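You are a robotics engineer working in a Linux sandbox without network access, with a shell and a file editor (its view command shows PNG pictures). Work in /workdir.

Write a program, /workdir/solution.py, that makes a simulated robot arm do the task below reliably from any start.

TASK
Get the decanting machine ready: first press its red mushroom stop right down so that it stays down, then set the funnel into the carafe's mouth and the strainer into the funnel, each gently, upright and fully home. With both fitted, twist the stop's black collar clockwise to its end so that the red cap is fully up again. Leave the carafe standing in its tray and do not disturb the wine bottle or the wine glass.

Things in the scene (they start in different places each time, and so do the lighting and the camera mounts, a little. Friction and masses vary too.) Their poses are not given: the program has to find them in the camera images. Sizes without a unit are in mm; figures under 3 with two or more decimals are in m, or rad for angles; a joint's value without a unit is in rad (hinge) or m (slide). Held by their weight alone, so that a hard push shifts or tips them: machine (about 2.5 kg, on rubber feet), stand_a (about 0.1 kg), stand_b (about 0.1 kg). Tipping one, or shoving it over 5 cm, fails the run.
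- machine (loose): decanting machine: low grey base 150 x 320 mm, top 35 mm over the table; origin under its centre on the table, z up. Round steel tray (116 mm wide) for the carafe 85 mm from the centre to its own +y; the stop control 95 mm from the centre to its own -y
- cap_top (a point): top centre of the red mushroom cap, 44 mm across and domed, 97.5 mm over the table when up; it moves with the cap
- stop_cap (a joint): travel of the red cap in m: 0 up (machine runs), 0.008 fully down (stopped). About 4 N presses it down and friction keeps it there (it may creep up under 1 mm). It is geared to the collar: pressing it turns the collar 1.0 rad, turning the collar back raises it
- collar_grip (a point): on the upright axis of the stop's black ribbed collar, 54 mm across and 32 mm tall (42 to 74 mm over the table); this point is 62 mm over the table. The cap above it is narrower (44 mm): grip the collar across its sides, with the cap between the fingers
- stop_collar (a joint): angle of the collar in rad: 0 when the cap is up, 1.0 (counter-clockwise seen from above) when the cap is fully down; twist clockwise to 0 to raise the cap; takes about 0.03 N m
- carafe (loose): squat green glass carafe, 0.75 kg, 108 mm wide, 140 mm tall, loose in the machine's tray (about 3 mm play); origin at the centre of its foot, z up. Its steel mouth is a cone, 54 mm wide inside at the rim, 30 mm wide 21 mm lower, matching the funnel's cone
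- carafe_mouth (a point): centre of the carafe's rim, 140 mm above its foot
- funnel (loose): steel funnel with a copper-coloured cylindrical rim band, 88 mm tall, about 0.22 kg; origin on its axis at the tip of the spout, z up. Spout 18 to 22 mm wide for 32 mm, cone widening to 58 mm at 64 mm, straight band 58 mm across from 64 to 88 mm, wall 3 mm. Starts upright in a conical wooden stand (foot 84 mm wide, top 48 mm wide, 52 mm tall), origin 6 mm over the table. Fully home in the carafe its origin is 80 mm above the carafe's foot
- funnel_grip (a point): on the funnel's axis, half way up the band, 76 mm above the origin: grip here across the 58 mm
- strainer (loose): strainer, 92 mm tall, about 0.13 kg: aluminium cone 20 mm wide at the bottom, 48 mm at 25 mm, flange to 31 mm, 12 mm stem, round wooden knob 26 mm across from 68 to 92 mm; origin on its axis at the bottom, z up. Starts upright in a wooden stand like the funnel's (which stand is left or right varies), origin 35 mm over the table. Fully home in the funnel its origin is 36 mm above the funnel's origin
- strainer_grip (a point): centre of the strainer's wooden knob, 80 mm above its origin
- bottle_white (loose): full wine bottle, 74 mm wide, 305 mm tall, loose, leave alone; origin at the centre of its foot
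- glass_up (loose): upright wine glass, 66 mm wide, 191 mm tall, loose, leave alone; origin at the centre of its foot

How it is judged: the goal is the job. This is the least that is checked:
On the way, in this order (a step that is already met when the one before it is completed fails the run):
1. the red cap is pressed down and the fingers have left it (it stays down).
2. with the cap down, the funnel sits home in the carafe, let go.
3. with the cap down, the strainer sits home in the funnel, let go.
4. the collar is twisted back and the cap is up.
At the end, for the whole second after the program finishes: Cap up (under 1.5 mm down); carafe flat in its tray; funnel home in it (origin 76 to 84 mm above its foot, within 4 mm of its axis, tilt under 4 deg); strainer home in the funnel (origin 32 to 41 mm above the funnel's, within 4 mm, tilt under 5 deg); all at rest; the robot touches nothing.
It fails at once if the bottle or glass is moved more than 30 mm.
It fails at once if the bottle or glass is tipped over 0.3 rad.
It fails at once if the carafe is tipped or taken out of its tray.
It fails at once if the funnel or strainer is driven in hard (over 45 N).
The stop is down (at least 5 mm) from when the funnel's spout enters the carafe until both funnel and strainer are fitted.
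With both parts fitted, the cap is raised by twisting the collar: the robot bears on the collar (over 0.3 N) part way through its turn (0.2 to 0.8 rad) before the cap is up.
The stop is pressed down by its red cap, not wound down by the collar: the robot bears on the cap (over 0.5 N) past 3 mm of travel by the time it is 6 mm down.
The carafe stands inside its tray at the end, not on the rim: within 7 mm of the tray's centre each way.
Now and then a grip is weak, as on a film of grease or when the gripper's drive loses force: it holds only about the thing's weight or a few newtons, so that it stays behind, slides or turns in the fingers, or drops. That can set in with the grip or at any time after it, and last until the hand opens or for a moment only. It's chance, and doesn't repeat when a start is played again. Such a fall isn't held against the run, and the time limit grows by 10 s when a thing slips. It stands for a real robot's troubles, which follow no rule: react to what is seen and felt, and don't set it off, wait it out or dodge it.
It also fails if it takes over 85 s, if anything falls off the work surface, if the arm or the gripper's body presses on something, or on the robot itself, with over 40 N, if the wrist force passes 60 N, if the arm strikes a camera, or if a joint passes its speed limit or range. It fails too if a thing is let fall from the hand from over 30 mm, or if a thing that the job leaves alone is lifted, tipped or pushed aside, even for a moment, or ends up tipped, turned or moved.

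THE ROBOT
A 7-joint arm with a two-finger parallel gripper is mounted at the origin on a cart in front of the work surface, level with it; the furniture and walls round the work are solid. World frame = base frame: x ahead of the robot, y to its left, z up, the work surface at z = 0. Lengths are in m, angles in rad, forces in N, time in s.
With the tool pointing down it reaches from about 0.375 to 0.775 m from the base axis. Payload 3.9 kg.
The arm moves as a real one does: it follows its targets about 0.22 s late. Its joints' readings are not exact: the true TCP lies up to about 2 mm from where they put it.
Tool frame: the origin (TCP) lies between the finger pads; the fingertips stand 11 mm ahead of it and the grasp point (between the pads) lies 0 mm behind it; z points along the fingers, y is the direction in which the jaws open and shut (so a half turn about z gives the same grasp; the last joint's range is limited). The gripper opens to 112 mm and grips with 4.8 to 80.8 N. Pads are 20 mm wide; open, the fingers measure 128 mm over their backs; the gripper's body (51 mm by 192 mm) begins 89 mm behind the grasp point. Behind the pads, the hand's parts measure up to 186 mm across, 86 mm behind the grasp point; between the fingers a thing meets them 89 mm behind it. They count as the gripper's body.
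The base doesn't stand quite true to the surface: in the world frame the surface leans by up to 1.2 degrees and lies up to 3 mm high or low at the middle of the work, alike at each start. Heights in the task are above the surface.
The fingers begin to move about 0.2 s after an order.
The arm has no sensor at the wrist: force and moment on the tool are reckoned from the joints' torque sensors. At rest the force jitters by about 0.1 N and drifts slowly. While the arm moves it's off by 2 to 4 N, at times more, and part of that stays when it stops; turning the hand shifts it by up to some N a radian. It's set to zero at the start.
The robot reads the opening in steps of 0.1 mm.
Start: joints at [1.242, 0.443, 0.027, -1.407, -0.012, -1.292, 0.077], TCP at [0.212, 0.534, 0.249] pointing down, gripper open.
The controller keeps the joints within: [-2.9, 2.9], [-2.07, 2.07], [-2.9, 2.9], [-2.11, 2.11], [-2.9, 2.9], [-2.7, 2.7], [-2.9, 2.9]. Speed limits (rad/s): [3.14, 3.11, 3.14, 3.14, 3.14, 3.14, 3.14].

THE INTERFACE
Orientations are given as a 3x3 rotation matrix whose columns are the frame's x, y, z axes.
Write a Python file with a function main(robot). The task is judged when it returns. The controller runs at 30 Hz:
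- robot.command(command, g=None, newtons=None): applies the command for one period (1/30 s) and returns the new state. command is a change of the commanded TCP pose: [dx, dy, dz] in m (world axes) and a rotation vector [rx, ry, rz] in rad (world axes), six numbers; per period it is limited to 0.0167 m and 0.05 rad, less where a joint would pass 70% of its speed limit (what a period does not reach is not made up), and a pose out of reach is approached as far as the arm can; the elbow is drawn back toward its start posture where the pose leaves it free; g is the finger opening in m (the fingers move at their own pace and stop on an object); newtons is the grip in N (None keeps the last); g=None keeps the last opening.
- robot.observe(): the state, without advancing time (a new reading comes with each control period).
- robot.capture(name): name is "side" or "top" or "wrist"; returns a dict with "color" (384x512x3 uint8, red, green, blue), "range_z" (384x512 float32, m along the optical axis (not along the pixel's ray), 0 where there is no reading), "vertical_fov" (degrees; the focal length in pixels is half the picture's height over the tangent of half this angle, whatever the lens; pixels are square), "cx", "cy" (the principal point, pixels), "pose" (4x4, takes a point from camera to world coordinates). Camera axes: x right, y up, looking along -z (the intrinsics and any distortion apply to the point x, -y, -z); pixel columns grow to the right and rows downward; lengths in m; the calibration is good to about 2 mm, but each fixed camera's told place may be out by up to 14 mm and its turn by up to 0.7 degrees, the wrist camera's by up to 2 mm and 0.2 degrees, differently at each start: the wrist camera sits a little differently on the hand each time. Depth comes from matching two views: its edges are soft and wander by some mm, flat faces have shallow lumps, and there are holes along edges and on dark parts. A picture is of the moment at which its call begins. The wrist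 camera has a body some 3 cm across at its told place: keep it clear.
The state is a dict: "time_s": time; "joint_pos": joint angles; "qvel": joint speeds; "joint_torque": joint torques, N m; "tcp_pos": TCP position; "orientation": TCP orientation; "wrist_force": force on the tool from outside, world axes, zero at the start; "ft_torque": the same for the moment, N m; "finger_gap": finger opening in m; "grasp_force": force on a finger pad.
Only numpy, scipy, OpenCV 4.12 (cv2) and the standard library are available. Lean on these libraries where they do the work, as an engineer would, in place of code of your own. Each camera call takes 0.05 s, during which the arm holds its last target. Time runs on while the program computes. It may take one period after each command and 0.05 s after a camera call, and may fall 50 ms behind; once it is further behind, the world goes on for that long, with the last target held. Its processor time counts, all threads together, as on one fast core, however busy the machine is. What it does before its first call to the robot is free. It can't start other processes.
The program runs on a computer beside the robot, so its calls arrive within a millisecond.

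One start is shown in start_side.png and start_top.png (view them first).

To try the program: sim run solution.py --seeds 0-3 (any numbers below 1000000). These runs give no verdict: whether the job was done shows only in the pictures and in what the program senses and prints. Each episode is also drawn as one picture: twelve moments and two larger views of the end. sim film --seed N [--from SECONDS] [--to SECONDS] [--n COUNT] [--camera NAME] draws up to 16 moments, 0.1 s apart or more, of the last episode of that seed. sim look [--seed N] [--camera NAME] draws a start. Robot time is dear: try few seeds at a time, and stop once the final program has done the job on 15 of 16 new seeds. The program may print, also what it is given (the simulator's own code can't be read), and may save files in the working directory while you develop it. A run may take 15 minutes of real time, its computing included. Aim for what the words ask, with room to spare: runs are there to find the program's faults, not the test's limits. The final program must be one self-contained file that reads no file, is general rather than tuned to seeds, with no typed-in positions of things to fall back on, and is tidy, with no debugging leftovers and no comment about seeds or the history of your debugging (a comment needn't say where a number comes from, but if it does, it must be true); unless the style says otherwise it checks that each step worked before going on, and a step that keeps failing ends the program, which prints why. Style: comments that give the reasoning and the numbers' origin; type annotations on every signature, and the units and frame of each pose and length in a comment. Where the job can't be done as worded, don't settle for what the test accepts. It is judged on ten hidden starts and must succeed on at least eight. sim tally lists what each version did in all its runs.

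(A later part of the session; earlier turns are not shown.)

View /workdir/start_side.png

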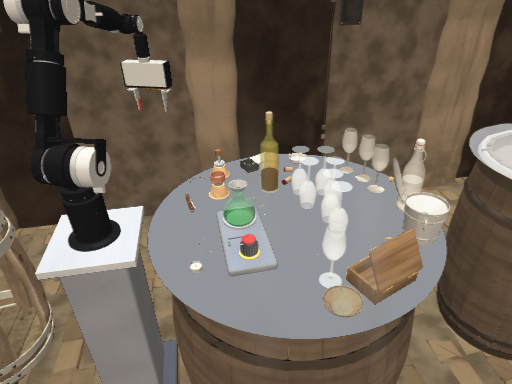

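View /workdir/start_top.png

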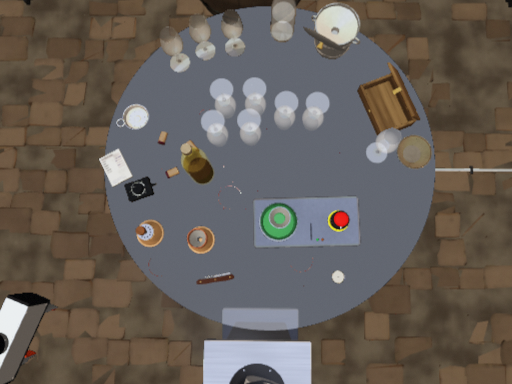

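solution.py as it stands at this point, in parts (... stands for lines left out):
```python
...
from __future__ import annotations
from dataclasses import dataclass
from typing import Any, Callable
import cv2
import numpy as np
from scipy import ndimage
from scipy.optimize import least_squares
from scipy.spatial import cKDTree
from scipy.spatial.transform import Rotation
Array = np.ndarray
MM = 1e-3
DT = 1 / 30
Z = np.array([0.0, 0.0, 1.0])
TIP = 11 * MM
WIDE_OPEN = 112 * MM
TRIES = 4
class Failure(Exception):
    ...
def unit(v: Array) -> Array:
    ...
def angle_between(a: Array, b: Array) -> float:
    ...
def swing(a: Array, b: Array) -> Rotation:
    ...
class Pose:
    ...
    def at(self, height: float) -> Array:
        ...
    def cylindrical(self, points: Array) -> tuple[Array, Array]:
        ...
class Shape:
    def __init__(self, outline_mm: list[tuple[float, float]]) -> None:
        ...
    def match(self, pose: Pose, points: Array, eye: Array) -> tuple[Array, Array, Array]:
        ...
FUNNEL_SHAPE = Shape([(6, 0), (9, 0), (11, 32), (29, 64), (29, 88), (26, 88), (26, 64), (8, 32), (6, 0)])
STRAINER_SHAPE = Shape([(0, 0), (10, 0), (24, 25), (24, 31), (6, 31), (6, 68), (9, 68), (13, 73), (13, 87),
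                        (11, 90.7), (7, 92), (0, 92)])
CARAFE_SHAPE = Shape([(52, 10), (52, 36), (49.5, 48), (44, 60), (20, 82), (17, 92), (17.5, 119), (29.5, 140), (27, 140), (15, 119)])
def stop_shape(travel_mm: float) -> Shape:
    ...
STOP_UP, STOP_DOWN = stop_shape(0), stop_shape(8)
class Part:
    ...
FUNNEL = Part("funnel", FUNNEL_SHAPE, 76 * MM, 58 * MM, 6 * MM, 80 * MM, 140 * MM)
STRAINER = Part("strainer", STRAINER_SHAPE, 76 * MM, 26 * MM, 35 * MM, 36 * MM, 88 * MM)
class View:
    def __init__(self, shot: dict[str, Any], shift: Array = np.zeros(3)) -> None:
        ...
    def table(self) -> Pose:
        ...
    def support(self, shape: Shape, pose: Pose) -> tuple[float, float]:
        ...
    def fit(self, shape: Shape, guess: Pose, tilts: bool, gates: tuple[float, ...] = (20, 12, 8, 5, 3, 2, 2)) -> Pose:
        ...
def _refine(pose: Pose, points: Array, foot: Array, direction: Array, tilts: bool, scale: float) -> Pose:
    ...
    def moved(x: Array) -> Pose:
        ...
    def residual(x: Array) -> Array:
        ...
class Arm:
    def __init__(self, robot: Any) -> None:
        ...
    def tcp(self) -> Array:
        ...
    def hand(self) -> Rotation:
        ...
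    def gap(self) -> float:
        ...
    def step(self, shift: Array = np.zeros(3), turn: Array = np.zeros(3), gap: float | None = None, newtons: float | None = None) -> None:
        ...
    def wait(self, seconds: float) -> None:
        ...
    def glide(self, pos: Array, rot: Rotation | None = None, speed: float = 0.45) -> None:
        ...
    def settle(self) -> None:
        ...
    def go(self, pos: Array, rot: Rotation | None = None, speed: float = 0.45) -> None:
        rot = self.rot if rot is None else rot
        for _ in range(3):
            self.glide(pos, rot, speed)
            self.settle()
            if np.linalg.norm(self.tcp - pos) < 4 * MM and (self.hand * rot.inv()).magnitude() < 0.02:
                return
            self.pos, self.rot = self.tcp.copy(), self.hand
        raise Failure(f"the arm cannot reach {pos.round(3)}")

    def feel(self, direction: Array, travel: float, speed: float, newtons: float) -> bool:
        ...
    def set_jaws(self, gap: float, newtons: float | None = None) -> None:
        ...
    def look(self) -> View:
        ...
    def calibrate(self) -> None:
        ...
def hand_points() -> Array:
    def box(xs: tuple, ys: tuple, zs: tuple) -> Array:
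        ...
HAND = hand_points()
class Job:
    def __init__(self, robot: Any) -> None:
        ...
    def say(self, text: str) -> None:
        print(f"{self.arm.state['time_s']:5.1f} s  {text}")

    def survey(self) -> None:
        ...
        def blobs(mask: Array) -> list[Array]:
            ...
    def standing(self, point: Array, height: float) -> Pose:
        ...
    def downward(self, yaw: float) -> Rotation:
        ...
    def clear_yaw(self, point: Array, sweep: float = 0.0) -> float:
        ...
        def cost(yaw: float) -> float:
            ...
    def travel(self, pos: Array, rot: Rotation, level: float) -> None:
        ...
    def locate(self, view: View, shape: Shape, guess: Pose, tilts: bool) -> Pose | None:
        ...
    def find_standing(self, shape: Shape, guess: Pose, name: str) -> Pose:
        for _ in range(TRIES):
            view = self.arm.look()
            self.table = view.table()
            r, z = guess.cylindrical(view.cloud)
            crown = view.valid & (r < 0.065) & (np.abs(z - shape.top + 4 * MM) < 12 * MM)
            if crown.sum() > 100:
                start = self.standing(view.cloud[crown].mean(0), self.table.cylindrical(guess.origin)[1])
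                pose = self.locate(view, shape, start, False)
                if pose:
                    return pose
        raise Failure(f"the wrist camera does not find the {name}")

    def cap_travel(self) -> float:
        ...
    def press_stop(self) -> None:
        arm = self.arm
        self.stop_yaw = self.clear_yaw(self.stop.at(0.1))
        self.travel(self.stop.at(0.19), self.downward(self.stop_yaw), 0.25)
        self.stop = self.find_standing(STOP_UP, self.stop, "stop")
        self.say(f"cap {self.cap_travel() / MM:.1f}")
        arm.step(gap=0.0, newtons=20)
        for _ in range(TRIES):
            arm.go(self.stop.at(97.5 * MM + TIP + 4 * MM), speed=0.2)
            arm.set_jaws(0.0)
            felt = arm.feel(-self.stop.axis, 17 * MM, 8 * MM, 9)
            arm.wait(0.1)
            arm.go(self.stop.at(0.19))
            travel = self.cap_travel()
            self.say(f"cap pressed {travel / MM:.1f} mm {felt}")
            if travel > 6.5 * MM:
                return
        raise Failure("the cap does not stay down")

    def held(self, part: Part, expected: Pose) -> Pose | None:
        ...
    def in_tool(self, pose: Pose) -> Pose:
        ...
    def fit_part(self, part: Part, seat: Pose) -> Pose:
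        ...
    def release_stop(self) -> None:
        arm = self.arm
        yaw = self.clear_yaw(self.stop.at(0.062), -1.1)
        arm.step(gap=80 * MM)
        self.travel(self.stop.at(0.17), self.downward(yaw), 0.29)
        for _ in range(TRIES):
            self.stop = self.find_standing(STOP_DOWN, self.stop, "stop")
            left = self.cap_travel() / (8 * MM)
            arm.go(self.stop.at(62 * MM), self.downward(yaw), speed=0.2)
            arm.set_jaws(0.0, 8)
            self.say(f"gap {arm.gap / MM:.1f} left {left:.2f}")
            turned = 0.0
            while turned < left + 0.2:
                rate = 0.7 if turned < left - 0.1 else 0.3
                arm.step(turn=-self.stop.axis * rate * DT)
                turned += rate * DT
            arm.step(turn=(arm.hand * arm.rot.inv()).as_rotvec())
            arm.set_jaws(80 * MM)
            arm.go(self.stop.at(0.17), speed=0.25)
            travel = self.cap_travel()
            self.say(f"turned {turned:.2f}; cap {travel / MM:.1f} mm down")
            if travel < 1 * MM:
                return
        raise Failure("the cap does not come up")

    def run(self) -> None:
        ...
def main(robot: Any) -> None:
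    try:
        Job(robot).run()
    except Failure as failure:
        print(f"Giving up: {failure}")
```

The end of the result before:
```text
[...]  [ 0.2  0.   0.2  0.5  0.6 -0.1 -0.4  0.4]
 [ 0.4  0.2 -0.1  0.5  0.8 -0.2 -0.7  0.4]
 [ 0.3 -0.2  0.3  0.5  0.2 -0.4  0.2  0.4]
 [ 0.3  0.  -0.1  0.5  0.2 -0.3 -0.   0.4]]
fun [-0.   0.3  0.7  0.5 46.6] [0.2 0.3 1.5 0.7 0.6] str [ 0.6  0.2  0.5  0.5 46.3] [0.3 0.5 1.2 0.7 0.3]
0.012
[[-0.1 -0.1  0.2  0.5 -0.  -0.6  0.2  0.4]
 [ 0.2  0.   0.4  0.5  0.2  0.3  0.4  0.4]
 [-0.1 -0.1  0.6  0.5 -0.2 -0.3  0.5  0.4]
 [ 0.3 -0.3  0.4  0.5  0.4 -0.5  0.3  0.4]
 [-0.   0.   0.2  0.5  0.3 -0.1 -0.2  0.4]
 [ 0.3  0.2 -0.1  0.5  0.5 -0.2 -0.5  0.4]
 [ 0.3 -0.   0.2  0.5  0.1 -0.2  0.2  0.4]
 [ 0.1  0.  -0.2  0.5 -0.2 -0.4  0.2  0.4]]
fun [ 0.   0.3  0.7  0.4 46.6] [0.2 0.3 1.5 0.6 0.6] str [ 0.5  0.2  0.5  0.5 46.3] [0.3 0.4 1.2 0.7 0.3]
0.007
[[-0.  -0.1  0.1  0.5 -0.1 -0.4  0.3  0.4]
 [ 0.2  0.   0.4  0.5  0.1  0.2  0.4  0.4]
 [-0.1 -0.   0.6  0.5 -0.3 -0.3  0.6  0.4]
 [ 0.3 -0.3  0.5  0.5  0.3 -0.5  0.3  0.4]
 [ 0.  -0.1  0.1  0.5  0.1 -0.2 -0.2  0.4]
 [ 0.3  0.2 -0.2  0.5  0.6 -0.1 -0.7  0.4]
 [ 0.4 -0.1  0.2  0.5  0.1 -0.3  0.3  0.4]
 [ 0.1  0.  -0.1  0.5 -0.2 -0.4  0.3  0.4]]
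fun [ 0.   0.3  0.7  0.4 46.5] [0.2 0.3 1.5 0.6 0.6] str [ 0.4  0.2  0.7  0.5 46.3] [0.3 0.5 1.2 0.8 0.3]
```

```bash
cd /workdir; cat > solution.py <<'E'
"""Get the decanting machine ready: press its stop, fit funnel and strainer, release the stop.

The top camera tells roughly where things are. Everything the hand touches is round, so the wrist
camera then gives its exact pose by fitting a solid of revolution to the depth picture. The same
fit tells how a part sits in the fingers, whether it is home, and how it lies after a fall.

Units are m, rad, N and s unless a name or comment says mm. Points, directions and rotations are
in the world frame unless they are said to be in the tool frame or in a thing's own frame.
"""
from __future__ import annotations

from dataclasses import dataclass
from typing import Any, Iterator

import cv2
import numpy as np
from scipy import ndimage
from scipy.optimize import least_squares
from scipy.spatial.transform import Rotation

Array = np.ndarray

MM = 1e-3
DT = 1 / 30  # s, one control period
ZERO = np.zeros(3)
Z = np.array([0.0, 0.0, 1.0])
TRIES = 4  # of any one step, before the program gives up


class Failure(Exception):
    """A step cannot be done; the message says why."""


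class Slipped(Exception):
    """The fingers have lost their hold on a part; the message says how it showed."""


# ---------------------------------------------------------------------------------- geometry

def unit(vector: Array) -> Array:
    return vector / np.linalg.norm(vector)


def swing(start: Array, end: Array) -> Rotation:
    """The shortest rotation that takes one direction to another."""
    return Rotation.align_vectors(end, start)[0]


@dataclass
class Pose:
    """Pose of a round thing; its turn about its own axis does not matter."""

    origin: Array  # m
    axis: Array  # unit vector along its own z, in the same frame

    def at(self, height: float) -> Array:
        """The point on the axis `height` m from the origin."""
        return self.origin + height * self.axis

    def cylindrical(self, points: Array) -> tuple[Array, Array]:
        """Distance from the axis and height along it, in m, of points in this pose's frame."""
        offset = points - self.origin
        height = offset @ self.axis
        return np.linalg.norm(offset - height[..., None] * self.axis, axis=-1), height

    def tilt(self, other: Pose) -> float:
        """Angle between the two axes, rad."""
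        return float(np.arccos(np.clip(self.axis @ other.axis, -1, 1)))


class Shape:
    """A solid of revolution in its own frame; all attributes are in m."""

    def __init__(self, outline_mm: list[tuple[float, float]]) -> None:
        """`outline_mm` lists (radius, height) corners, running with the solid on the left."""
        outline = np.array(outline_mm) * MM
        self.start, self.edge = outline[:-1], np.diff(outline, axis=0)
        self.length = np.linalg.norm(self.edge, axis=1)
        self.normal = self.edge[:, ::-1] * [1, -1] / self.length[:, None]
        self.radius, self.top = outline.max(axis=0)
        self.bottom = outline[:, 1].min()
        self.middle = (self.top + self.bottom) / 2
        # The skin: points spread evenly over the surface, with their outward normals.
        rng = np.random.default_rng(0)
        area = self.length * (self.start[:, 0] + self.edge[:, 0] / 2)
        side = rng.choice(len(area), 1500, p=area / area.sum())
        turn = rng.uniform(0, 2 * np.pi, len(side))
        around = np.c_[np.cos(turn), np.sin(turn), np.ones_like(turn)]
        self.skin = (self.start[side] + self.edge[side] * rng.random((len(side), 1)))[:, [0, 0, 1]] * around
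        self.skin_normal = self.normal[side][:, [0, 0, 1]] * around

    def skin_at(self, pose: Pose) -> Array:
        """The skin's points, m, in the frame that `pose` is given in."""
        return pose.origin + swing(Z, pose.axis).apply(self.skin)

    def match(self, pose: Pose, points: Array, eye: Array) -> tuple[Array, Array]:
        """Each point's distance from the outline, and its (radius, height) offset from it; m.

        Only sides that face the camera at `eye` count. Otherwise the inside of the funnel's 3 mm
        wall could be taken for the outside.
        """
        radius, height = pose.cylindrical(points)
        outward = (points - pose.origin - height[:, None] * pose.axis) / np.maximum(radius, 1e-6)[:, None]
        sight = eye - points
        facing = np.c_[(sight * outward).sum(axis=1), sight @ pose.axis] @ self.normal.T > 0
        offset = np.c_[radius, height][:, None] - self.start
        offset -= np.clip((offset * self.edge).sum(axis=2) / self.length**2, 0, 1)[..., None] * self.edge
        distance = np.where(facing, np.linalg.norm(offset, axis=2), np.inf)
        nearest = np.arange(len(points)), distance.argmin(axis=1)
        return distance[nearest], offset[nearest]


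# ------------------------------------------------------------------------- the things' sizes
# From the task's description. The roundings of knob and cap, the carafe's outside and the height
# of its foot were read off wrist depth pictures.

MACHINE_TOP = 35 * MM  # over the table
CARAFE_FOOT = 39 * MM  # over the table
STOP_TO_CARAFE = 180 * MM  # between their axes
CAP_TOP = 97.5 * MM  # over the table, cap up
CAP_STROKE = 8 * MM
COLLAR_STROKE = 1.0  # rad
COLLAR_GRIP = 62 * MM  # over the table
COLLAR_WIDTH = 54 * MM

CARAFE = Shape([(52, 10), (52, 36), (49.5, 48), (44, 60), (20, 82), (17, 92), (17.5, 119), (29.5, 140),
                (27, 140), (15, 119)])
# Collar and cap, with the origin on the table.
CAP_DOME_MM = [(22, 91), (20, 94), (16, 96), (10, 97), (0, 97.5)]
STOP_UP, STOP_DOWN = (Shape([(27, 42), (27, 74), (22, 74)] + [(r, z - down) for r, z in CAP_DOME_MM])
                      for down in (0, CAP_STROKE / MM))


@dataclass
class Part:
    """A thing to be fitted; lengths in m."""

    name: str
    shape: Shape
    grip_height: float  # of the grip point over its origin
    grip_width: float
    cone_height: float  # over its origin: the middle of the cone that it is seated on
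    stand_height: float  # of its origin over the table, in its stand
    home_height: float  # of its origin over the carafe's foot, when home
    rim_height: float  # of the rim it goes into, over the carafe's foot


FUNNEL = Part("funnel", Shape([(6, 0), (9, 0), (11, 32), (29, 64), (29, 88), (26, 88), (26, 64), (8, 32), (6, 0)]),
              grip_height=76 * MM, grip_width=58 * MM, cone_height=50 * MM,
              stand_height=6 * MM, home_height=80 * MM, rim_height=140 * MM)
STRAINER = Part("strainer", Shape([(0, 0), (10, 0), (24, 25), (24, 31), (6, 31), (6, 68), (9, 68), (13, 73),
                                   (13, 87), (11, 90.7), (7, 92), (0, 92)]),
                grip_height=80 * MM, grip_width=26 * MM, cone_height=20 * MM,
                stand_height=35 * MM, home_height=(80 + 36) * MM, rim_height=(80 + 88) * MM)


# ------------------------------------------------------------------------------------ vision

# Pairing distances (mm) of successive fitting rounds: they shrink from the error of a rough guess
# to about three times the wrist camera's depth noise of 0.7 mm.
ROUGH_GATES = (20, 12, 8, 5, 3, 2, 2)
FINE_GATES = (5, 3, 2, 2)
GOOD_SCORE = 0.25  # see View.score; in trials right poses scored over 0.4, the wrong shape under 0

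# Axis directions from which to fit a part that may lie any way up, some 35 degrees apart.
ANY_WAY_UP = [Rotation.from_euler("yz", [tilt, 360 * i / count], degrees=True).apply(Z)
              for tilt, count in ((0, 1), (35, 6), (72, 10), (103, 10), (140, 6), (180, 1)) for i in range(count)]


class View:
    """One camera picture as a cloud of points."""

    def __init__(self, shot: dict[str, Any], shift: Array = ZERO) -> None:
        """`shift` (m, world axes) corrects the camera's told place."""
        self.color, self.depth = shot["color"], shot["range_z"]
        rows, columns = self.depth.shape
        self.focal = rows / 2 / np.tan(np.radians(shot["vertical_fov"]) / 2)  # pixels
        self.centre = np.array([shot["cx"], shot["cy"]])  # pixels
        self.turn, self.eye = shot["pose"][:3, :3], shot["pose"][:3, 3] + shift  # camera to world
        u, v = np.meshgrid(np.arange(columns) - shot["cx"], np.arange(rows) - shot["cy"])
        rays = np.dstack([u / self.focal, -v / self.focal, -np.ones_like(u)]) @ self.turn.T
        self.cloud = self.eye + rays * self.depth[..., None]  # m, one point per pixel
        self.valid = self.depth > 0

    def table(self) -> Pose:
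        """The work surface (a point on it and its normal): the plane that most points near z = 0 lie in."""
        points = self.cloud[::4, ::4][self.valid[::4, ::4]]
        design = np.c_[points[:, :2], np.ones(len(points))]
        plane = np.zeros(3)  # z = plane . (x, y, 1)
        for gate_mm in (25, 10, 5, 3, 2.5):
            near = np.abs(points[:, 2] - design @ plane) < gate_mm * MM
            plane = np.linalg.lstsq(design[near], points[near, 2], rcond=None)[0]
        return Pose(Z * plane[2], unit(np.array([-plane[0], -plane[1], 1.0])))

    def near(self, centre: Array, radius: float) -> Array:
        """The valid points within `radius` m of `centre`."""
        points = self.cloud[self.valid]
        return points[np.linalg.norm(points - centre, axis=1) < radius]

    def fit(self, shape: Shape, guess: Pose, points: Array, tilts: bool,
            gates_mm: tuple[float, ...] = ROUGH_GATES, count: int = 1500) -> Pose:
        """Move `shape` from `guess` onto at most `count` of `points` (iterated closest points)."""
        radius, height = guess.cylindrical(points)
        reach = gates_mm[0] * MM
        points = points[(radius < shape.radius + reach) & (np.abs(height - shape.middle) < shape.top - shape.middle + reach)]
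        points, pose = points[::len(points) // count + 1], guess
        for gate_mm in gates_mm:
            distance, offset = shape.match(pose, points, self.eye)
            paired = distance < gate_mm * MM
            if paired.sum() < 30:
                break
            # Tilt is freed only once the place is about right, or neighbours would drag it askew.
            pose = close_gaps(pose, points[paired], offset[paired], tilts and gate_mm < 10, gate_mm * MM / 3)
        return pose

    def score(self, shape: Shape, pose: Pose) -> float:
        """Of the skin facing the camera: the share seen where it should be, less the share seen through."""
        skin = shape.skin_at(pose)
        sight = self.eye - skin
        squarely = (swing(Z, pose.axis).apply(shape.skin_normal) * sight).sum(axis=1) > 0.3 * np.linalg.norm(sight, axis=1)
        local = (skin[squarely] - self.eye) @ self.turn
        depth = -local[:, 2]
        u, v = np.rint(self.centre + self.focal * local[:, :2] * [1, -1] / depth[:, None]).astype(int).T
        inside = (u >= 0) & (v >= 0) & (u < self.depth.shape[1]) & (v < self.depth.shape[0])
        seen = self.depth[v[inside], u[inside]]
        beyond = (seen - depth[inside])[seen > 0]
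        return float(np.sum(np.abs(beyond) < 3 * MM) - np.sum(beyond > 5 * MM)) / max(len(depth), 1)

    def confirm(self, shape: Shape, guess: Pose, tilts: bool, gates_mm: tuple[float, ...] = ROUGH_GATES) -> Pose | None:
        """The fitted pose of `shape`, if the picture shows it near `guess`."""
        pose = self.fit(shape, guess, self.near(guess.at(shape.middle), 0.11), tilts, gates_mm)
        return pose if self.score(shape, pose) > GOOD_SCORE else None

    def recognise(self, shape: Shape, guess: Pose) -> Pose | None:
        """Like `confirm`, but unless the guess fits well the thing is tried every way up."""
        centre = guess.at(shape.middle)
        points = self.near(centre, 0.09)
        best = self.fit(shape, guess, points, True)
        if self.score(shape, best) < 0.45:
            starts = [self.fit(shape, Pose(centre - axis * shape.middle, axis), points, True, (25, 15, 9, 9, 6), 250)
                      for axis in ANY_WAY_UP]
            starts.sort(key=lambda pose: -self.score(shape, pose))
            finished = [self.fit(shape, start, points, True, (9, 6, 4) + FINE_GATES[1:]) for start in starts[:3]]
            best = max([best] + finished, key=lambda pose: self.score(shape, pose))
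        return best if self.score(shape, best) > GOOD_SCORE else None


def close_gaps(pose: Pose, points: Array, offset: Array, tilts: bool, scale: float) -> Pose:
    """One round of the fit: the pose that best cancels the offsets from Shape.match.

    Offsets over `scale` m count for less.
    """
    on_outline = np.column_stack(pose.cylindrical(points)) - offset
    direction = offset / np.maximum(np.linalg.norm(offset, axis=1, keepdims=True), 1e-9)
    lever = swing(Z, pose.axis).as_matrix()[:, :2] / 0.05  # tilt is solved for as a shift 50 mm up the axis

    def moved(change: Array) -> Pose:
        return Pose(pose.origin + change[:3], unit(pose.axis + lever @ change[3:]) if tilts else pose.axis)

    def residual(change: Array) -> Array:
        return ((np.column_stack(moved(change).cylindrical(points)) - on_outline) * direction).sum(axis=1)

    start = np.zeros(5 if tilts else 3)
    return moved(least_squares(residual, start, loss="soft_l1", f_scale=scale, x_scale=10 * MM, max_nfev=4).x)


def blobs(mask: Array, least: int) -> list[Array]:
    """Masks of the connected patches of at least `least` pixels, largest first."""
    labels, count = ndimage.label(ndimage.binary_closing(mask))
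    sizes = ndimage.sum_labels(mask, labels, np.arange(count + 1))
    return [mask & (labels == i) for i in np.argsort(-sizes) if i and sizes[i] >= least]


# ----------------------------------------------------------------------------------- the arm

TIP = 11 * MM  # fingertips ahead of the TCP
JAW_ROOM = 22 * MM  # the jaws open this much wider than what they take or let go
JAWS_FOR_LOOKING = 95 * MM  # keeps the fingers out of the middle of the wrist picture

# Each joint's axis and the link that follows it (m, in the joint's frame), fitted to the arm's own
# joint and TCP readings. They serve only to foresee whether a hand pose can be reached.
JOINT_AXES = np.array([Z, [0, 1, 0], Z, [0, -1, 0], Z, [0, -1, 0], Z])
LINKS = np.array([[0, 0.0764, 0.2766], ZERO, [0, -0.0688, 0.4656], ZERO, [0, -0.0463, 0.3869], ZERO, [0, 0, 0.3404]])
JOINT_LIMITS = np.array([2.9, 2.07, 2.9, 2.11, 2.9, 2.7, 2.9])

# Boxes are (lowest corner, highest corner) in m, tool frame. The gripper's section and the camera's
# place are as told; the gripper's height and the wrist are generous estimates from pictures.
BODY_BOXES = MM * np.array([[(-26, -96, -180), (26, 96, -86)],  # gripper body
                            [(26, -35, -197), (100, 1, -160)],  # wrist camera
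                            [(-50, -50, -280), (50, 50, -180)],  # last link
                            [(-110, -110, -410), (110, 110, -280)]])  # wrist joint, however it is turned


def finger_boxes(gap: float) -> Array:
    """Boxes round the two pads and the thicker fingers behind them, `gap` m apart."""
    one = MM * np.array([[(-10, 0, -42), (10, 9, 11)], [(-17, 0, -86), (17, 14, -25)]]) + [0, gap / 2, 0]
    return np.vstack([one, np.sort(one * [1, -1, 1], axis=1)])


def clearance(points: Array, boxes: Array, pos: Array, rot: Rotation) -> float:
    """Least distance, m, between world `points` and `boxes` with the tool at (pos, rot)."""
    local = ((points - pos) @ rot.as_matrix())[:, None]
    outside = np.maximum(np.maximum(boxes[:, 0] - local, local - boxes[:, 1]), 0)
    return float(np.sqrt(np.einsum("ijk,ijk->ij", outside, outside).min(initial=1.0)))


def kinematics(joints: Array) -> tuple[Array, Rotation, Array]:
    """TCP position (m), tool rotation and 6 x 7 Jacobian at `joints` (rad)."""
    frame, pos, axes, pivots = np.eye(3), ZERO, [], []
    for turn, axis, link in zip(Rotation.from_rotvec(JOINT_AXES * joints[:, None]).as_matrix(), JOINT_AXES, LINKS):
        frame = frame @ turn
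        axes.append(frame @ axis)
        pivots.append(pos)
        pos = pos + frame @ link
    jacobian = np.c_[np.cross(axes, pos - np.array(pivots)), axes].T
    return pos, Rotation.from_matrix(frame * [-1, -1, 1]), jacobian


def joints_after(joints: Array, pos: Array, rot: Rotation) -> Array | None:
    """The joints (rad) after a straight move of the tool to (pos, rot); None if the arm could not follow."""
    start_pos, start_rot, _ = kinematics(joints)
    shift, turn = pos - start_pos, (rot * start_rot.inv()).as_rotvec()
    steps = int(max(np.linalg.norm(shift) / 0.05, np.linalg.norm(turn) / 0.2)) + 1
    for share in np.linspace(0, 1, steps + 1)[1:]:
        now_pos, now_rot, jacobian = kinematics(joints)
        error = np.r_[start_pos + share * shift - now_pos,
                      (Rotation.from_rotvec(share * turn) * start_rot * now_rot.inv()).as_rotvec()]
        change = np.linalg.lstsq(jacobian, error, rcond=None)[0]
        joints = joints + change
        # So large a change for so small a step means that a singularity is near.
        if np.any(np.abs(joints) > JOINT_LIMITS - 0.06) or np.abs(change).max() > 0.5:
            return None
    return joints


class Arm:
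    """Moves, grips and wrist pictures."""

    def __init__(self, robot: Any) -> None:
        self.robot = robot
        self.state = robot.observe()
        self.pos, self.rot = self.tcp, self.hand  # the commanded tool pose, which the arm follows late
        self.holding: Part | None = None
        self.camera_shift = self.measure_camera_shift()  # m, tool frame

    @property
    def tcp(self) -> Array:
        """Measured TCP position, m."""
        return self.state["tcp_pos"].copy()

    @property
    def hand(self) -> Rotation:
        """Measured tool rotation."""
        return Rotation.from_matrix(self.state["orientation"])

    @property
    def gap(self) -> float:
        """Measured finger opening, m."""
        return self.state["finger_gap"]

    def to_tool(self, pose: Pose) -> Pose:
        """A world pose in the tool frame."""
        return Pose(self.hand.inv().apply(pose.origin - self.tcp), self.hand.inv().apply(pose.axis))

    def to_world(self, pose: Pose) -> Pose:
        """A tool-frame pose in the world frame."""
        return Pose(self.tcp + self.hand.apply(pose.origin), self.hand.apply(pose.axis))

    def step(self, shift: Array = ZERO, turn: Array = ZERO, gap: float | None = None, newtons: float | None = None) -> None:
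        """One period: change the commanded pose by `shift` (m) and the rotation vector `turn` (rad)."""
        self.state = self.robot.command(np.r_[shift, turn], gap, newtons)
        self.pos, self.rot = self.pos + shift, Rotation.from_rotvec(turn) * self.rot
        if self.holding and self.gap < self.holding.grip_width - 8 * MM:
            self.holding = None
            raise Slipped("it fell out of the fingers")

    def wait(self, seconds: float) -> None:
        for _ in range(round(seconds / DT)):
            self.step()

    def glide(self, pos: Array, rot: Rotation, speed: float = 0.45) -> None:
        """Command a straight move to (pos, rot) at up to `speed` m/s, ramping up and down.

        0.45 m/s and 1.3 rad/s stay under the controller's 0.5 and 1.5. With a part in hand the
        acceleration is a tenth of gravity, so that carrying adds little to the load on the grip.
        """
        shift, turn = pos - self.pos, (rot * self.rot.inv()).as_rotvec()
        far, angle = np.linalg.norm(shift), np.linalg.norm(turn)
        rate = 1 / max(far / speed, angle / 1.3, DT)  # top share of the move per s
        boost = 1 / max(far / (1.0 if self.holding else 1.6), angle / 4.0, DT**2)  # share per s^2
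        ramp = min(rate / boost, boost**-0.5)
        seconds = 1 / (boost * ramp) + ramp
        times = np.linspace(0, seconds, int(seconds / DT) + 3)[1:-1]
        shares = np.minimum(np.minimum(times, seconds - times), ramp)
        for share in shares / shares.sum():
            self.step(shift * share, turn * share)

    def settle(self) -> None:
        """Wait out the arm's 0.22 s lag, then up to 1 s more for it to be slower than about 5 mm/s."""
        self.wait(0.3)
        for _ in range(30):
            before = self.tcp
            self.step()
            if np.linalg.norm(self.tcp - before) < 0.15 * MM and np.abs(self.state["qvel"]).max() < 0.04:
                return

    def go(self, pos: Array, rot: Rotation, speed: float = 0.45) -> None:
        """Glide to (pos, rot) and come to rest there."""
        for _ in range(TRIES):
            self.glide(pos, rot, speed)
            self.settle()
            if np.linalg.norm(self.tcp - pos) < 4 * MM and (self.hand * rot.inv()).magnitude() < 0.02:
                return
            # The controller has dropped part of the move at a joint's limit: go on from where the arm is.
            self.pos, self.rot = self.tcp, self.hand
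        raise Failure(f"the arm cannot reach {pos.round(3)}")

    def feel(self, direction: Array, distance: float, newtons: float) -> bool:
        """Creep up to `distance` m along `direction`; stop and return True on meeting `newtons`.

        The arm is about 6.5 N/mm stiff (measured on the cap), so at 7 mm/s its lag adds under 10 N.
        The force is taken against the first readings of this move, as its zero wanders by some N.
        """
        speed, goal, pushes = 7 * MM, self.pos + direction * distance, []
        for _ in range(int((distance / speed + 0.3) / DT)):
            self.step(direction * np.clip((goal - self.pos) @ direction, 0, speed * DT))
            pushes.append(-self.state["wrist_force"] @ direction)
            if pushes[-1] - np.median(pushes[:max(6, len(pushes) // 3)]) > newtons:
                self.step(direction * ((self.tcp - self.pos) @ direction))  # take back what is still to come
                return True
        return False

    def set_jaws(self, gap: float, newtons: float | None = None) -> None:
        """Order an opening of `gap` m and wait until the fingers, which start 0.2 s late, have stopped."""
        self.step(gap=gap, newtons=newtons)
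        self.wait(0.27)
        for _ in range(20):
            before = self.gap
            self.wait(2 * DT)
            if abs(self.gap - before) < 0.3 * MM:
                return

    def grip(self, width: float, newtons: float) -> bool:
        """Close the jaws; True if they stop on something `width` m wide and bear on it as ordered."""
        self.set_jaws(0.0, newtons)
        return abs(self.gap - width) < 5 * MM and self.state["grasp_force"] > newtons / 2

    def let_go(self, width: float) -> None:
        """Open the jaws round a thing `width` m wide."""
        self.holding = None
        self.set_jaws(width + JAW_ROOM, 20)

    def look(self) -> View:
        """A wrist picture without the hand itself and without the soft depth edges."""
        self.state = self.robot.observe()
        view = View(self.robot.capture("wrist"), self.hand.apply(self.camera_shift))
        x, y, z = np.moveaxis((view.cloud - self.tcp) @ self.state["orientation"], -1, 0)
        fingers = (np.abs(np.abs(y) - self.gap / 2 - 9 * MM) < 10 * MM) & (np.abs(x) < 18 * MM) & (z < TIP + 3 * MM)
        edges = cv2.morphologyEx(view.depth, cv2.MORPH_GRADIENT, np.ones((3, 3), np.uint8)) > 12 * MM
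        view.valid &= ~fingers & ~edges & (z > -60 * MM)
        return view

    def measure_camera_shift(self) -> Array:
        """Correction to the wrist camera's told place (m, tool frame), from its view of the open fingers.

        The pads' faces lie evenly about y = 0, and the 20 mm wide fingers' near sides at x = 10 mm.
        """
        views = [View(self.robot.capture("wrist")) for _ in range(3)]
        x, y, z = ((np.vstack([view.cloud[view.valid] for view in views]) - self.tcp) @ self.state["orientation"]).T
        behind_face = np.abs(y) - self.gap / 2
        face = (np.abs(z + 18 * MM) < 18 * MM) & (np.abs(x) < 6 * MM) & (np.abs(behind_face) < 5 * MM)
        side = (np.abs(z + 12 * MM) < 12 * MM) & (np.abs(x - 10 * MM) < 4 * MM) & (np.abs(behind_face - 4.5 * MM) < 2.5 * MM)
        patches = x[side], y[face & (y > 0)], y[face & (y < 0)]
        if min(map(len, patches)) < 30:
            return ZERO  # the told place is good to 2 mm, which the cones forgive
        near_side, left, right = map(np.median, patches)
        return np.array([10 * MM - near_side, -(left + right) / 2, 0.0])


# ----------------------------------------------------------------------------------- the job

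YAWS = np.linspace(-np.pi, np.pi, 18, endpoint=False)  # turns of the hand to choose from
LOOK_HEIGHT = 70 * MM  # of the TCP over a thing's top: puts the thing between the fingers in the picture
Option = tuple[float, Array, Rotation]  # a hand pose on offer: cost, TCP position (m), tool rotation


class Job:
    """The task's steps and what is known of the scene."""

    def __init__(self, robot: Any) -> None:
        self.robot, self.arm = robot, Arm(robot)
        self.start_joints = self.arm.state["joint_pos"].copy()
        self.start_pose = self.arm.pos, self.arm.rot  # here the arm is out of the top camera's way
        self.first_top = View(robot.capture("top"))
        self.top_shift = ZERO  # m: the top camera's error, known once the wrist camera has seen the stop
        self.table = self.first_top.table()
        self.obstacles = self.map_obstacles(self.first_top)  # points, m
        self.stop, self.carafe, self.stands = self.survey(self.first_top)
        self.cap_up = 0.0  # m: the cap's height over the machine before it is pressed

    def say(self, text: str) -> None:
        print(f"{self.arm.state['time_s']:5.1f} s  {text}")

    # ---- the scene from above

    def standing(self, point: Array, height: float) -> Pose:
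        """An upright pose over or under `point`, with its origin `height` m over the table."""
        up = self.table.axis
        return Pose(point + up * (height - self.table.cylindrical(point)[1]), up)

    def survey(self, top: View) -> tuple[Pose, Pose, list[Array]]:
        """Rough poses of the stop and the carafe, and the top (m) of each thing that may be a filled stand."""
        height = self.table.cylindrical(top.cloud)[1]
        reach = np.linalg.norm(top.cloud[..., :2], axis=-1)
        work = top.valid & (reach > 0.3) & (reach < 0.8)  # the arm's reach, and a little more
        red, green, blue = np.moveaxis(top.color.astype(float), -1, 0)

        # A pixel is about 3 mm wide here, so the cap covers some 180.
        caps = blobs(work & (red > 2.5 * green) & (red > 2.5 * blue) & (np.abs(height - CAP_TOP) < 0.035), 30)
        if not caps:
            raise Failure("the top camera shows no red cap")
        stop = self.standing(np.median(top.cloud[caps[0]], axis=0), 0.0)

        beside_stop = np.abs(stop.cylindrical(top.cloud)[0] - STOP_TO_CARAFE) < 0.06
        bodies = blobs(work & beside_stop & (height > MACHINE_TOP + 0.025) & (height < 0.2), 200)
        if not bodies:
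            raise Failure("the top camera shows no carafe")
        body = max(bodies, key=lambda blob: np.mean(green[blob] - (red[blob] + blue[blob]) / 2))
        carafe = self.standing(top.cloud[body].mean(axis=0), CARAFE_FOOT)

        stands = []
        for blob in blobs(work & (height > 0.03), 40):
            points, peak = top.cloud[blob], np.percentile(height[blob], 98)
            radius = np.percentile(np.linalg.norm(points[:, :2] - points[:, :2].mean(axis=0), axis=1), 95)
            wooden = np.mean(red[blob] > 1.25 * blue[blob]) > 0.15
            if wooden and 0.05 < peak < 0.145 and 0.018 < radius < 0.055:
                stands.append(self.standing(points.mean(axis=0), peak).origin)
        return stop, carafe, stands

    def map_obstacles(self, top: View) -> Array:
        """Points (m) that fill everything standing on the table, from its top down, 15 mm apart."""
        height = self.table.cylindrical(top.cloud)[1]
        own_hand = np.linalg.norm(top.cloud[..., :2] - self.arm.tcp[:2], axis=-1) < 0.13
        peaks = top.cloud[top.valid & ~own_hand & (height > 0.025) & (height < 0.34)]  # the bottle is 305 mm tall
        peaks[peaks[:, 2] > 0.24, 2] += 0.03  # soft depth reads the bottle's thin neck low
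        cell = 15 * MM
        peaks = peaks[np.argsort(-peaks[:, 2])]
        peaks = peaks[np.unique(np.round(peaks[:, :2] / cell), axis=0, return_index=True)[1]]
        columns = np.vstack([peaks - Z * drop for drop in np.arange(0, 0.37, cell)])
        return columns[columns[:, 2] > 0.02]

    def newcomers(self) -> list[Array]:
        """Move aside and return the middle (m) of whatever now lies where the first top picture had nothing."""
        self.travel(*self.start_pose)
        top = View(self.robot.capture("top"), self.top_shift)
        self.obstacles = self.map_obstacles(top)
        both = top.valid & self.first_top.valid
        risen = ndimage.median_filter(np.where(both, self.first_top.depth - top.depth, 0), 3) > 10 * MM
        low = np.abs(self.table.cylindrical(top.cloud)[1] - 0.07) < 0.07
        apart = self.carafe.cylindrical(top.cloud)[0] > 0.035
        return [top.cloud[blob].mean(axis=0) - Z * 8 * MM for blob in blobs(both & risen & low & apart, 30)[:2]]

    # ---- choosing and reaching hand poses

    def downward(self, yaw: float) -> Rotation:
        """The tool pointing squarely at the table, its x axis `yaw` rad from the world's."""
        return swing(Z, self.table.axis) * Rotation.from_euler("xz", [np.pi, yaw])

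    def any_yaw(self, point: Array, cost: float = 0.0) -> list[Option]:
        """Hand poses pointing down with the TCP at `point` (m)."""
        return [(cost, point, self.downward(yaw)) for yaw in YAWS]

    def choose(self, options: list[Option], purpose: str, twist: float = 0.0) -> tuple[Array, Rotation]:
        """The best hand pose that is clear and in reach, also through a further `twist` rad about the vertical."""
        ranked = []
        nearby = self.obstacles[np.linalg.norm(self.obstacles[:, :2] - options[0][1][:2], axis=1) < 0.35] if options else None
        for cost, pos, rot in options:
            turned = [Rotation.from_rotvec(Z * angle) * rot for angle in np.unique([0, twist / 2, twist])]
            room = min(clearance(nearby[nearby[:, 2] > pos[2]], BODY_BOXES, pos, each) for each in turned)
            if room > 15 * MM:
                # Room counts up to 45 mm; 10 mm of it is worth a radian of turning.
                ranked.append((cost + (rot * self.arm.rot.inv()).magnitude() - min(room, 45 * MM) / (10 * MM), pos, rot))
        for _, pos, rot in sorted(ranked, key=lambda option: option[0]):
            joints = joints_after(self.arm.state["joint_pos"], pos, rot)
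            if joints is not None and joints_after(joints, pos, Rotation.from_rotvec(Z * twist) * rot) is not None:
                return pos, rot
        raise Failure(f"no hand pose to {purpose} is both clear and in reach")

    def travel(self, pos: Array, rot: Rotation, load: Array | None = None, last_speed: float = 0.3) -> None:
        """Go up, across and down to (pos, rot), crossing at the lowest height that clears everything by 15 mm.

        `load` is the held part's skin (m, tool frame); `last_speed` (m/s) is for the way down.
        """
        arm = self.arm
        turn = (rot * arm.rot.inv()).as_rotvec()
        across = np.linalg.norm((pos - arm.pos)[:2])
        if across > 12 * MM or np.linalg.norm(turn) > 0.1:
            boxes = np.vstack([BODY_BOXES, finger_boxes(JAWS_FOR_LOOKING if load is None else arm.gap)])
            if load is not None:
                boxes = np.vstack([boxes, [[load.min(axis=0), load.max(axis=0)]]])
            shares = np.linspace(0, 1, int(across / 0.025 + np.linalg.norm(turn) / 0.3) + 2)
            for level in np.arange(max(arm.pos[2], pos[2]), 0.5, 0.02):
                start, end = np.r_[arm.pos[:2], level], np.r_[pos[:2], level]
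                high = self.obstacles[self.obstacles[:, 2] > level - 0.12]
                if all(clearance(high, boxes, start + share * (end - start), Rotation.from_rotvec(share * turn) * arm.rot)
                       > 15 * MM for share in shares):
                    break
            else:
                raise Failure(f"there is no clear way to {pos.round(3)}")
            arm.glide(start, arm.rot)
            arm.glide(end, rot)
        arm.go(pos, rot, last_speed)

    def hover(self, top: Array, name: str) -> None:
        """Bring the wrist camera over a thing whose top is at `top` (m)."""
        self.arm.step(gap=JAWS_FOR_LOOKING)
        point = top + Z * LOOK_HEIGHT
        reach = np.linalg.norm(point[:2])
        point[:2] *= np.clip(reach, 0.40, 0.74) / reach  # well inside the arm's reach; the picture is wide enough
        self.travel(*self.choose(self.any_yaw(point) + self.any_yaw(point + Z * 0.1, cost=6.0), f"look at the {name}"))

    def look(self) -> View:
        """A wrist picture of only what stands out from the table and from the machine's top."""
        view = self.arm.look()
        self.table = view.table()
        height = self.table.cylindrical(view.cloud)[1]
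        # The base is 150 x 320 mm, centred 95 mm from the stop towards the carafe; 5 mm are added all round.
        along = unit(self.carafe.origin[:2] - self.stop.origin[:2])
        flat = view.cloud[..., :2] - self.stop.origin[:2] - along * 95 * MM
        on_machine = (np.abs(flat @ along) < 165 * MM) & (np.abs(flat @ [-along[1], along[0]]) < 80 * MM)
        view.valid &= height > 4 * MM + on_machine * MACHINE_TOP
        return view

    def measure_standing(self, shape: Shape, rough: Pose, name: str) -> Pose:
        """The exact pose of the stop or the carafe, with the wrist camera over its `rough` pose."""
        for _ in range(TRIES):
            view = self.look()
            radius, height = rough.cylindrical(view.cloud)
            crown = view.valid & (radius < 0.065) & (np.abs(height - shape.top) < 15 * MM)
            if crown.sum() > 100:
                guess = self.standing(view.cloud[crown].mean(axis=0), CARAFE_FOOT if shape is CARAFE else 0.0)
                pose = view.confirm(shape, guess, tilts=False)
                if pose:
                    return pose
        raise Failure(f"the wrist camera does not find the {name}")

    # ---- the stop

    def cap_height(self) -> float:
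        """Height (m) of the cap's middle over the machine's top, from two wrist pictures."""
        heights = []
        for _ in range(2):
            view = self.arm.look()
            radius, height = self.stop.cylindrical(view.cloud[view.valid])
            cap = height[(radius < 12 * MM) & (height > 0.08)]
            base = height[(np.abs(radius - 52 * MM) < 8 * MM) & (np.abs(height - MACHINE_TOP) < 6 * MM)]
            if min(len(cap), len(base)) < 50:
                raise Failure("the wrist camera does not see the cap")
            heights.append(np.median(cap) - np.median(base))
        return float(np.mean(heights))

    def press_stop(self) -> None:
        """Press the cap right down with the shut fingertips, and see that it stays there."""
        arm = self.arm
        self.hover(self.stop.at(CAP_TOP + 0.02), "stop")
        rough, self.stop = self.stop, self.measure_standing(STOP_UP, self.stop, "stop")
        self.cap_up = self.cap_height()
        # The stop, seen by both cameras, gives the error of all that the top camera has found.
        self.top_shift = self.stop.origin - rough.origin
        self.obstacles = self.obstacles + self.top_shift
        self.stands = [top + self.top_shift for top in self.stands]
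        self.carafe = self.standing(self.carafe.origin + self.top_shift, CARAFE_FOOT)

        pos, rot = self.choose(self.any_yaw(self.stop.at(CAP_TOP + TIP + 4 * MM)), "press the stop")
        for _ in range(TRIES):
            arm.step(gap=0.0, newtons=20)
            self.travel(pos, rot, last_speed=0.12)
            arm.set_jaws(0.0)
            arm.feel(-self.stop.axis, CAP_STROKE + 9 * MM, newtons=9)  # the cap gives at 4 N, so 9 N is its end stop
            arm.go(self.stop.at(CAP_TOP + 0.02 + LOOK_HEIGHT), rot)
            down = self.cap_up - self.cap_height()
            self.say(f"cap pressed: it is {down / MM:.1f} mm down")
            if down > CAP_STROKE - 1.5 * MM:  # it may creep up by under 1 mm
                return
        raise Failure("the cap does not stay down")

    def release_stop(self) -> None:
        """Twist the collar clockwise to its end, and see that the cap is fully up."""
        arm = self.arm
        overturn = 0.15  # rad past the end, to be sure of reaching it
        self.hover(self.stop.at(CAP_TOP), "stop")
        self.stop = self.measure_standing(STOP_DOWN, self.stop, "stop")
        down = self.cap_up - self.cap_height()
        for _ in range(TRIES):
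            twist = -(COLLAR_STROKE * down / CAP_STROKE + overturn)
            pos, rot = self.choose(self.any_yaw(self.stop.at(COLLAR_GRIP)), "twist the collar", twist)
            self.travel(pos, rot, last_speed=0.2)
            # A light grip acts as a clutch: at 8 N the pads slip at about 0.3 N m (measured), ten
            # times what the collar takes but too little to turn the machine.
            if arm.grip(COLLAR_WIDTH, 8):
                periods = int(abs(twist) / 0.6 / DT) + 1  # at 0.6 rad/s
                for _ in range(periods):
                    arm.step(turn=self.stop.axis * twist / periods)
                arm.wait(0.3)
            arm.let_go(COLLAR_WIDTH + 8 * MM)
            arm.go(self.stop.at(CAP_TOP + 0.02 + LOOK_HEIGHT), arm.rot, 0.3)
            down = self.cap_up - self.cap_height()
            self.say(f"collar twisted: the cap is {down / MM:.1f} mm down")
            if down < 0.8 * MM:
                return
        raise Failure("the cap does not come up")

    # ---- funnel and strainer

    def home(self, part: Part) -> Pose:
        """The part's pose when fully home."""
        return Pose(self.carafe.at(part.home_height), self.carafe.axis)

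    def is_home(self, part: Part, pose: Pose) -> bool:
        """Whether the part at `pose` is home, by limits tighter than the task's 4 mm and 4 degrees."""
        home = self.home(part)
        # The offset is taken at the cone, where the fit's tilt noise of about a degree does not enter it.
        off, height = home.cylindrical(pose.at(part.cone_height))
        high, tilt = height - part.cone_height, np.degrees(pose.tilt(home))
        if off < 0.03:
            self.say(f"{part.name} seated {off / MM:.1f} mm off the axis, {high / MM:+.1f} mm in height, tilted {tilt:.1f} deg")
        return bool(off < 2 * MM and abs(high) < 2.5 * MM and tilt < 3)

    def whereabouts(self, part: Part, last: Pose) -> Iterator[Pose]:
        """Guesses at a part that has left the hand, having been picked up at `last`; the likeliest first."""
        known = [self.home(part), last]
        under_hand = [np.linalg.norm((pose.at(part.grip_height) - self.arm.tcp)[:2]) < 0.04 for pose in known]
        yield from (pose for pose, under in zip(known, under_hand) if under)
        yield from (Pose(middle - Z * part.shape.middle, Z) for middle in self.newcomers())
        yield from (pose for pose, under in zip(known, under_hand) if not under)

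    def find(self, part: Part, guesses: Iterator[Pose]) -> tuple[Pose, View]:
        """Look over each guess in turn; return the part's pose and the picture that shows it."""
        for guess in guesses:
            self.hover(guess.at(part.shape.middle) + Z * part.shape.middle, part.name)
            view = self.look()
            pose = view.recognise(part.shape, guess)
            if pose:
                self.recheck_carafe(view)
                return pose, view
        raise Failure(f"the {part.name} is nowhere to be seen")

    def recheck_carafe(self, view: View) -> None:
        """Measure the carafe anew if the hand is over it: it has play, and errors within one picture cancel."""
        if self.carafe.cylindrical(self.arm.tcp)[0] < 0.08:
            self.carafe = view.confirm(CARAFE, self.carafe, False, FINE_GATES) or self.carafe

    def grasps(self, part: Part, pose: Pose, view: View) -> list[Option]:
        """Hand poses round the part's grip point whose fingers touch nothing on the way down."""
        point, tilt = pose.at(part.grip_height), pose.tilt(self.table)
        if tilt < 0.2:
            options = self.any_yaw(point)
        else:
            # The jaws close level, across the axis. The more the hand leans with the part now, the
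            # less it has to lean to set it upright; the fingertips may need raising off the table.
            heading = np.arctan2(pose.axis[1], pose.axis[0])
            hinge = unit(np.cross(self.table.axis, pose.axis))
            options = [(6 * (tilt - lean) + rise / (4 * MM), point + Z * rise,
                        Rotation.from_rotvec(hinge * lean) * self.downward(heading + flip))
                       for lean in np.linspace(0, min(tilt, 0.95), 5) for flip in (0, np.pi) for rise in (0, 4 * MM, 7 * MM)]
        others = view.near(point, 0.12)[::4]
        radius, height = pose.cylindrical(others)
        others = others[(radius > part.shape.radius + 4 * MM) | (np.abs(height - part.shape.middle) > part.shape.middle + 4 * MM)]
        boxes = finger_boxes(part.grip_width + JAW_ROOM)
        corners = np.array([(x, y, TIP) for x in boxes[0, :, 0] for y in (-boxes[0, 1, 1], boxes[0, 1, 1])])
        floor = MACHINE_TOP if self.on_machine(point) else 0.0
        return [(cost, pos, rot) for cost, pos, rot in options if clearance(others, boxes, pos, rot) > 2 * MM
                and self.table.cylindrical(pos + rot.apply(corners))[1].min() > floor + 2.5 * MM]

    def in_hand(self, part: Part, expected: Pose) -> Pose:
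        """How the part sits in the fingers; `expected` and the result are in the tool frame."""
        for _ in range(2):
            view = self.look()
            pose = view.recognise(part.shape, self.arm.to_world(expected))
            if pose:
                self.recheck_carafe(view)
                return self.arm.to_tool(pose)
            self.arm.wait(0.2)  # if it has just fallen, the jaws close meanwhile and tell so
        raise Failure(f"the {part.name} is between the fingers but cannot be made out")

    def pick(self, part: Part, pose: Pose, view: View) -> Pose:
        """Grip the part at `pose` and see that it comes along; return its pose in the tool frame."""
        arm = self.arm
        if pose.tilt(self.table) > 2.3:
            raise Failure(f"the {part.name} stands upside down, and no single grip can right it")
        pos, rot = self.choose(self.grasps(part, pose, view), f"grip the {part.name}")
        arm.step(gap=part.grip_width + JAW_ROOM)
        self.travel(pos, rot, last_speed=0.2)
        # 20 N carries many times either weight, yet slips before a part could be driven in with
        # 45 N. A part that lies needs more, as its weight tries to turn it in the fingers.
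        if not arm.grip(part.grip_width, 20 if pose.tilt(self.table) < 0.5 else 45):
            raise Slipped(f"the jaws closed to {arm.gap / MM:.0f} mm with {arm.state['grasp_force']:.0f} N")
        arm.holding = part
        gripped = self.in_hand(part, arm.to_tool(pose))
        arm.go(pos + Z * 12 * MM, rot)
        lifted = self.in_hand(part, gripped)
        slide = np.linalg.norm(lifted.at(part.grip_height) - gripped.at(part.grip_height))
        if slide > 2.5 * MM or arm.state["grasp_force"] < 10:
            arm.feel(-Z, 12 * MM, newtons=3)  # set it down again before letting go
            raise Slipped(f"it slid {slide / MM:.0f} mm on lifting, gripped with {arm.state['grasp_force']:.0f} N")
        return lifted

    def upright(self, held: Pose, origin: Array, spin: float = 0.0) -> tuple[Array, Rotation]:
        """The hand pose that holds a part upright at `origin` (m), `spin` rad round from the nearest such.

        `held` is the part's pose in the tool frame.
        """
        up = self.carafe.axis
        rot = Rotation.from_rotvec(up * spin) * swing(self.arm.rot.apply(held.axis), up) * self.arm.rot
        return origin - rot.apply(held.origin), rot

    def place(self, part: Part, held: Pose) -> None:
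        """Carry the part (`held`, tool frame) over the carafe and lower it until it is felt to sit."""
        arm = self.arm
        for _ in range(TRIES):
            above = self.carafe.at(part.rim_height + 22 * MM)
            options = [(0.0, *self.upright(held, above, spin)) for spin in YAWS]
            self.travel(*self.choose(options, f"seat the {part.name}"), load=part.shape.skin_at(held))
            planned, held = held, self.in_hand(part, held)
            if held.tilt(planned) < 0.1 and np.linalg.norm(held.origin - planned.origin) < 8 * MM:
                break
            self.say(f"the {part.name} has shifted in the fingers; aiming again")
        else:
            raise Failure(f"the {part.name} keeps shifting in the fingers")
        short = 7 * MM  # of home, where feeling takes over: room for 2 mm of error sideways on the 29 degree cones
        arm.go(*self.upright(held, self.home(part).at(short)), speed=0.15)
        arm.feel(-self.carafe.axis, short + 3 * MM, newtons=3)

    def fit(self, part: Part) -> None:
        """Bring the part home, picking it up again from wherever a bad grip leaves it."""
        arm = self.arm
        # Tops read 5 to 25 mm low from above, but the two parts' differ by 33 mm: try the closer match first.
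        peak = part.stand_height + part.shape.top - 12 * MM
        stands = sorted(self.stands, key=lambda top: abs(self.table.cylindrical(top)[1] - peak))
        pose, view = self.find(part, (self.standing(top, part.stand_height) for top in stands))
        for _ in range(TRIES):
            try:
                self.place(part, self.pick(part, pose, view))
            except Slipped as slip:
                self.say(f"bad grip on the {part.name}: {slip}")
            arm.let_go(part.grip_width)
            arm.glide(arm.pos + Z * 0.06, arm.rot, 0.3)  # straight up until the fingers are clear of it
            pose, view = self.find(part, self.whereabouts(part, pose))
            if self.is_home(part, pose):
                self.obstacles = np.vstack([self.obstacles, part.shape.skin_at(pose)[::5]])
                return
        raise Failure(f"the {part.name} is not home after {TRIES} tries")

    def run(self) -> None:
        self.press_stop()
        self.hover(self.carafe.at(CARAFE.top - 0.02), "carafe")
        self.carafe = self.measure_standing(CARAFE, self.carafe, "carafe")
        self.fit(FUNNEL)
        self.fit(STRAINER)
        self.release_stop()
        self.say("the machine is ready")


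def main(robot: Any) -> None:
    try:
        Job(robot).run()
    except Failure as failure:
        print(f"Giving up: {failure}")
E
python3 - <<'E'
s=open('/workdir/solution.py').read()
s=s.replace('''        height = self.table.cylindrical(view.cloud)[1]
        # The base is 150 x 320 mm, centred 95 mm from the stop towards the carafe; 5 mm are added all round.
        along = unit(self.carafe.origin[:2] - self.stop.origin[:2])
        flat = view.cloud[..., :2] - self.stop.origin[:2] - along * 95 * MM
        on_machine = (np.abs(flat @ along) < 165 * MM) & (np.abs(flat @ [-along[1], along[0]]) < 80 * MM)
        view.valid &= height > 4 * MM + on_machine * MACHINE_TOP
        return view
''','''        view.valid &= self.over_floor(view.cloud) > 4 * MM
        return view

    def over_floor(self, points: Array) -> Array:
        """Height (m) of `points` over what is under them: the table or the machine's top."""
        # The base is 150 x 320 mm, centred 95 mm from the stop towards the carafe; 5 mm are added all round.
        along = unit(self.carafe.origin[:2] - self.stop.origin[:2])
        flat = points[..., :2] - self.stop.origin[:2] - along * 95 * MM
        on_machine = (np.abs(flat @ along) < 165 * MM) & (np.abs(flat @ [-along[1], along[0]]) < 80 * MM)
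        return (points - self.table.origin) @ self.table.axis - on_machine * MACHINE_TOP
''')
s=s.replace('''        floor = MACHINE_TOP if self.on_machine(point) else 0.0
''','').replace("self.table.cylindrical(pos + rot.apply(corners))[1].min() > floor + 2.5 * MM]","self.over_floor(pos + rot.apply(corners)).min() > 2.5 * MM]")
s=s.replace('''        self.start_joints = self.arm.state["joint_pos"].copy()\n''','')
open('/workdir/solution.py','w').write(s)
E
cat > a6.py <<'E'
import pickle,glob,time
from solution import *
np.set_printoptions(precision=3,suppress=True,linewidth=200)
class R:
    def __init__(s,pics): s.p=pics
    def observe(s): return s.p[0][2]
    def capture(s,n): return [c for m,c,o in s.p if m==n][0]
for f in glob.glob('d/r_*.pkl'):
    pics,log=pickle.load(open(f,'rb'));t=time.process_time()
    j=Job(R(pics));t1=time.process_time()
    o=j.choose(j.any_yaw(j.stop.at(.06)),'x',-1.15)
    s=log[500][0];p,r,J=kinematics(s['joint_pos'])
    print(f,j.stop.origin,j.carafe.origin,np.array(j.stands).ravel(),len(j.obstacles),j.obstacles[:,2].max().round(3),j.arm.camera_shift*1e3,'%.2f %.2f'%(t1-t,time.process_time()-t1),np.abs(p-s['tcp_pos']).max().round(4),np.abs(r.as_matrix()-s['orientation']).max().round(4))
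E
OMP_NUM_THREADS=1 OPENBLAS_NUM_THREADS=1 python3 a6.py
```

```text
d/r_390229.pkl [ 0.526 -0.21   0.   ] [ 0.544 -0.031  0.041] [0.434 0.321 0.13  0.504 0.152 0.072] 6108 0.364 [-0.494  0.007  0.   ] 0.19 0.02 0.0001 0.0
d/r_401664.pkl [ 0.52  -0.253 -0.001] [ 0.561 -0.076  0.039] [0.483 0.314 0.079 0.493 0.171 0.122] 5847 0.366 [ 0.545 -1.019  0.   ] 0.20 0.02 0.0001 0.0
d/r_371006.pkl [ 0.536 -0.217 -0.01 ] [ 0.549 -0.038  0.03 ] [0.452 0.359 0.069 0.444 0.177 0.113] 5407 0.351 [-2.211 -0.928  0.   ] 0.20 0.02 0.0001 0.0
d/r_384889.pkl [ 0.507 -0.247  0.006] [ 0.539 -0.071  0.047] [0.459 0.348 0.086 0.471 0.161 0.134] 7120 0.376 [ 0.739 -0.922  0.   ] 0.14 0.02 0.0001 0.0
d/r_391522.pkl [ 0.542 -0.187 -0.011] [ 0.496 -0.006  0.032] [0.472 0.154 0.067 0.43  0.36  0.121] 5434 0.365 [-0.002  0.698  0.   ] 0.15 0.02 0.0001 0.0
d/r_399194.pkl [ 0.508 -0.269  0.002] [ 0.5   -0.087  0.041] [0.497 0.122 0.126 0.445 0.336 0.075] 6286 0.366 [-1.007 -0.484  0.   ] 0.14 0.02 0.0001 0.0
d/r_395032.pkl [ 0.525 -0.229 -0.013] [ 0.558 -0.052  0.027] [0.507 0.166 0.059 0.439 0.349 0.118] 5030 0.35 [-1.448 -0.439  0.   ] 0.14 0.02 0.0001 0.0
d/r_375365.pkl [ 0.526 -0.254 -0.003] [ 0.532 -0.074  0.036] [0.417 0.353 0.07  0.489 0.128 0.117] 6125 0.366 [-0.221 -1.171  0.   ] 0.15 0.02 0.0001 0.0
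```

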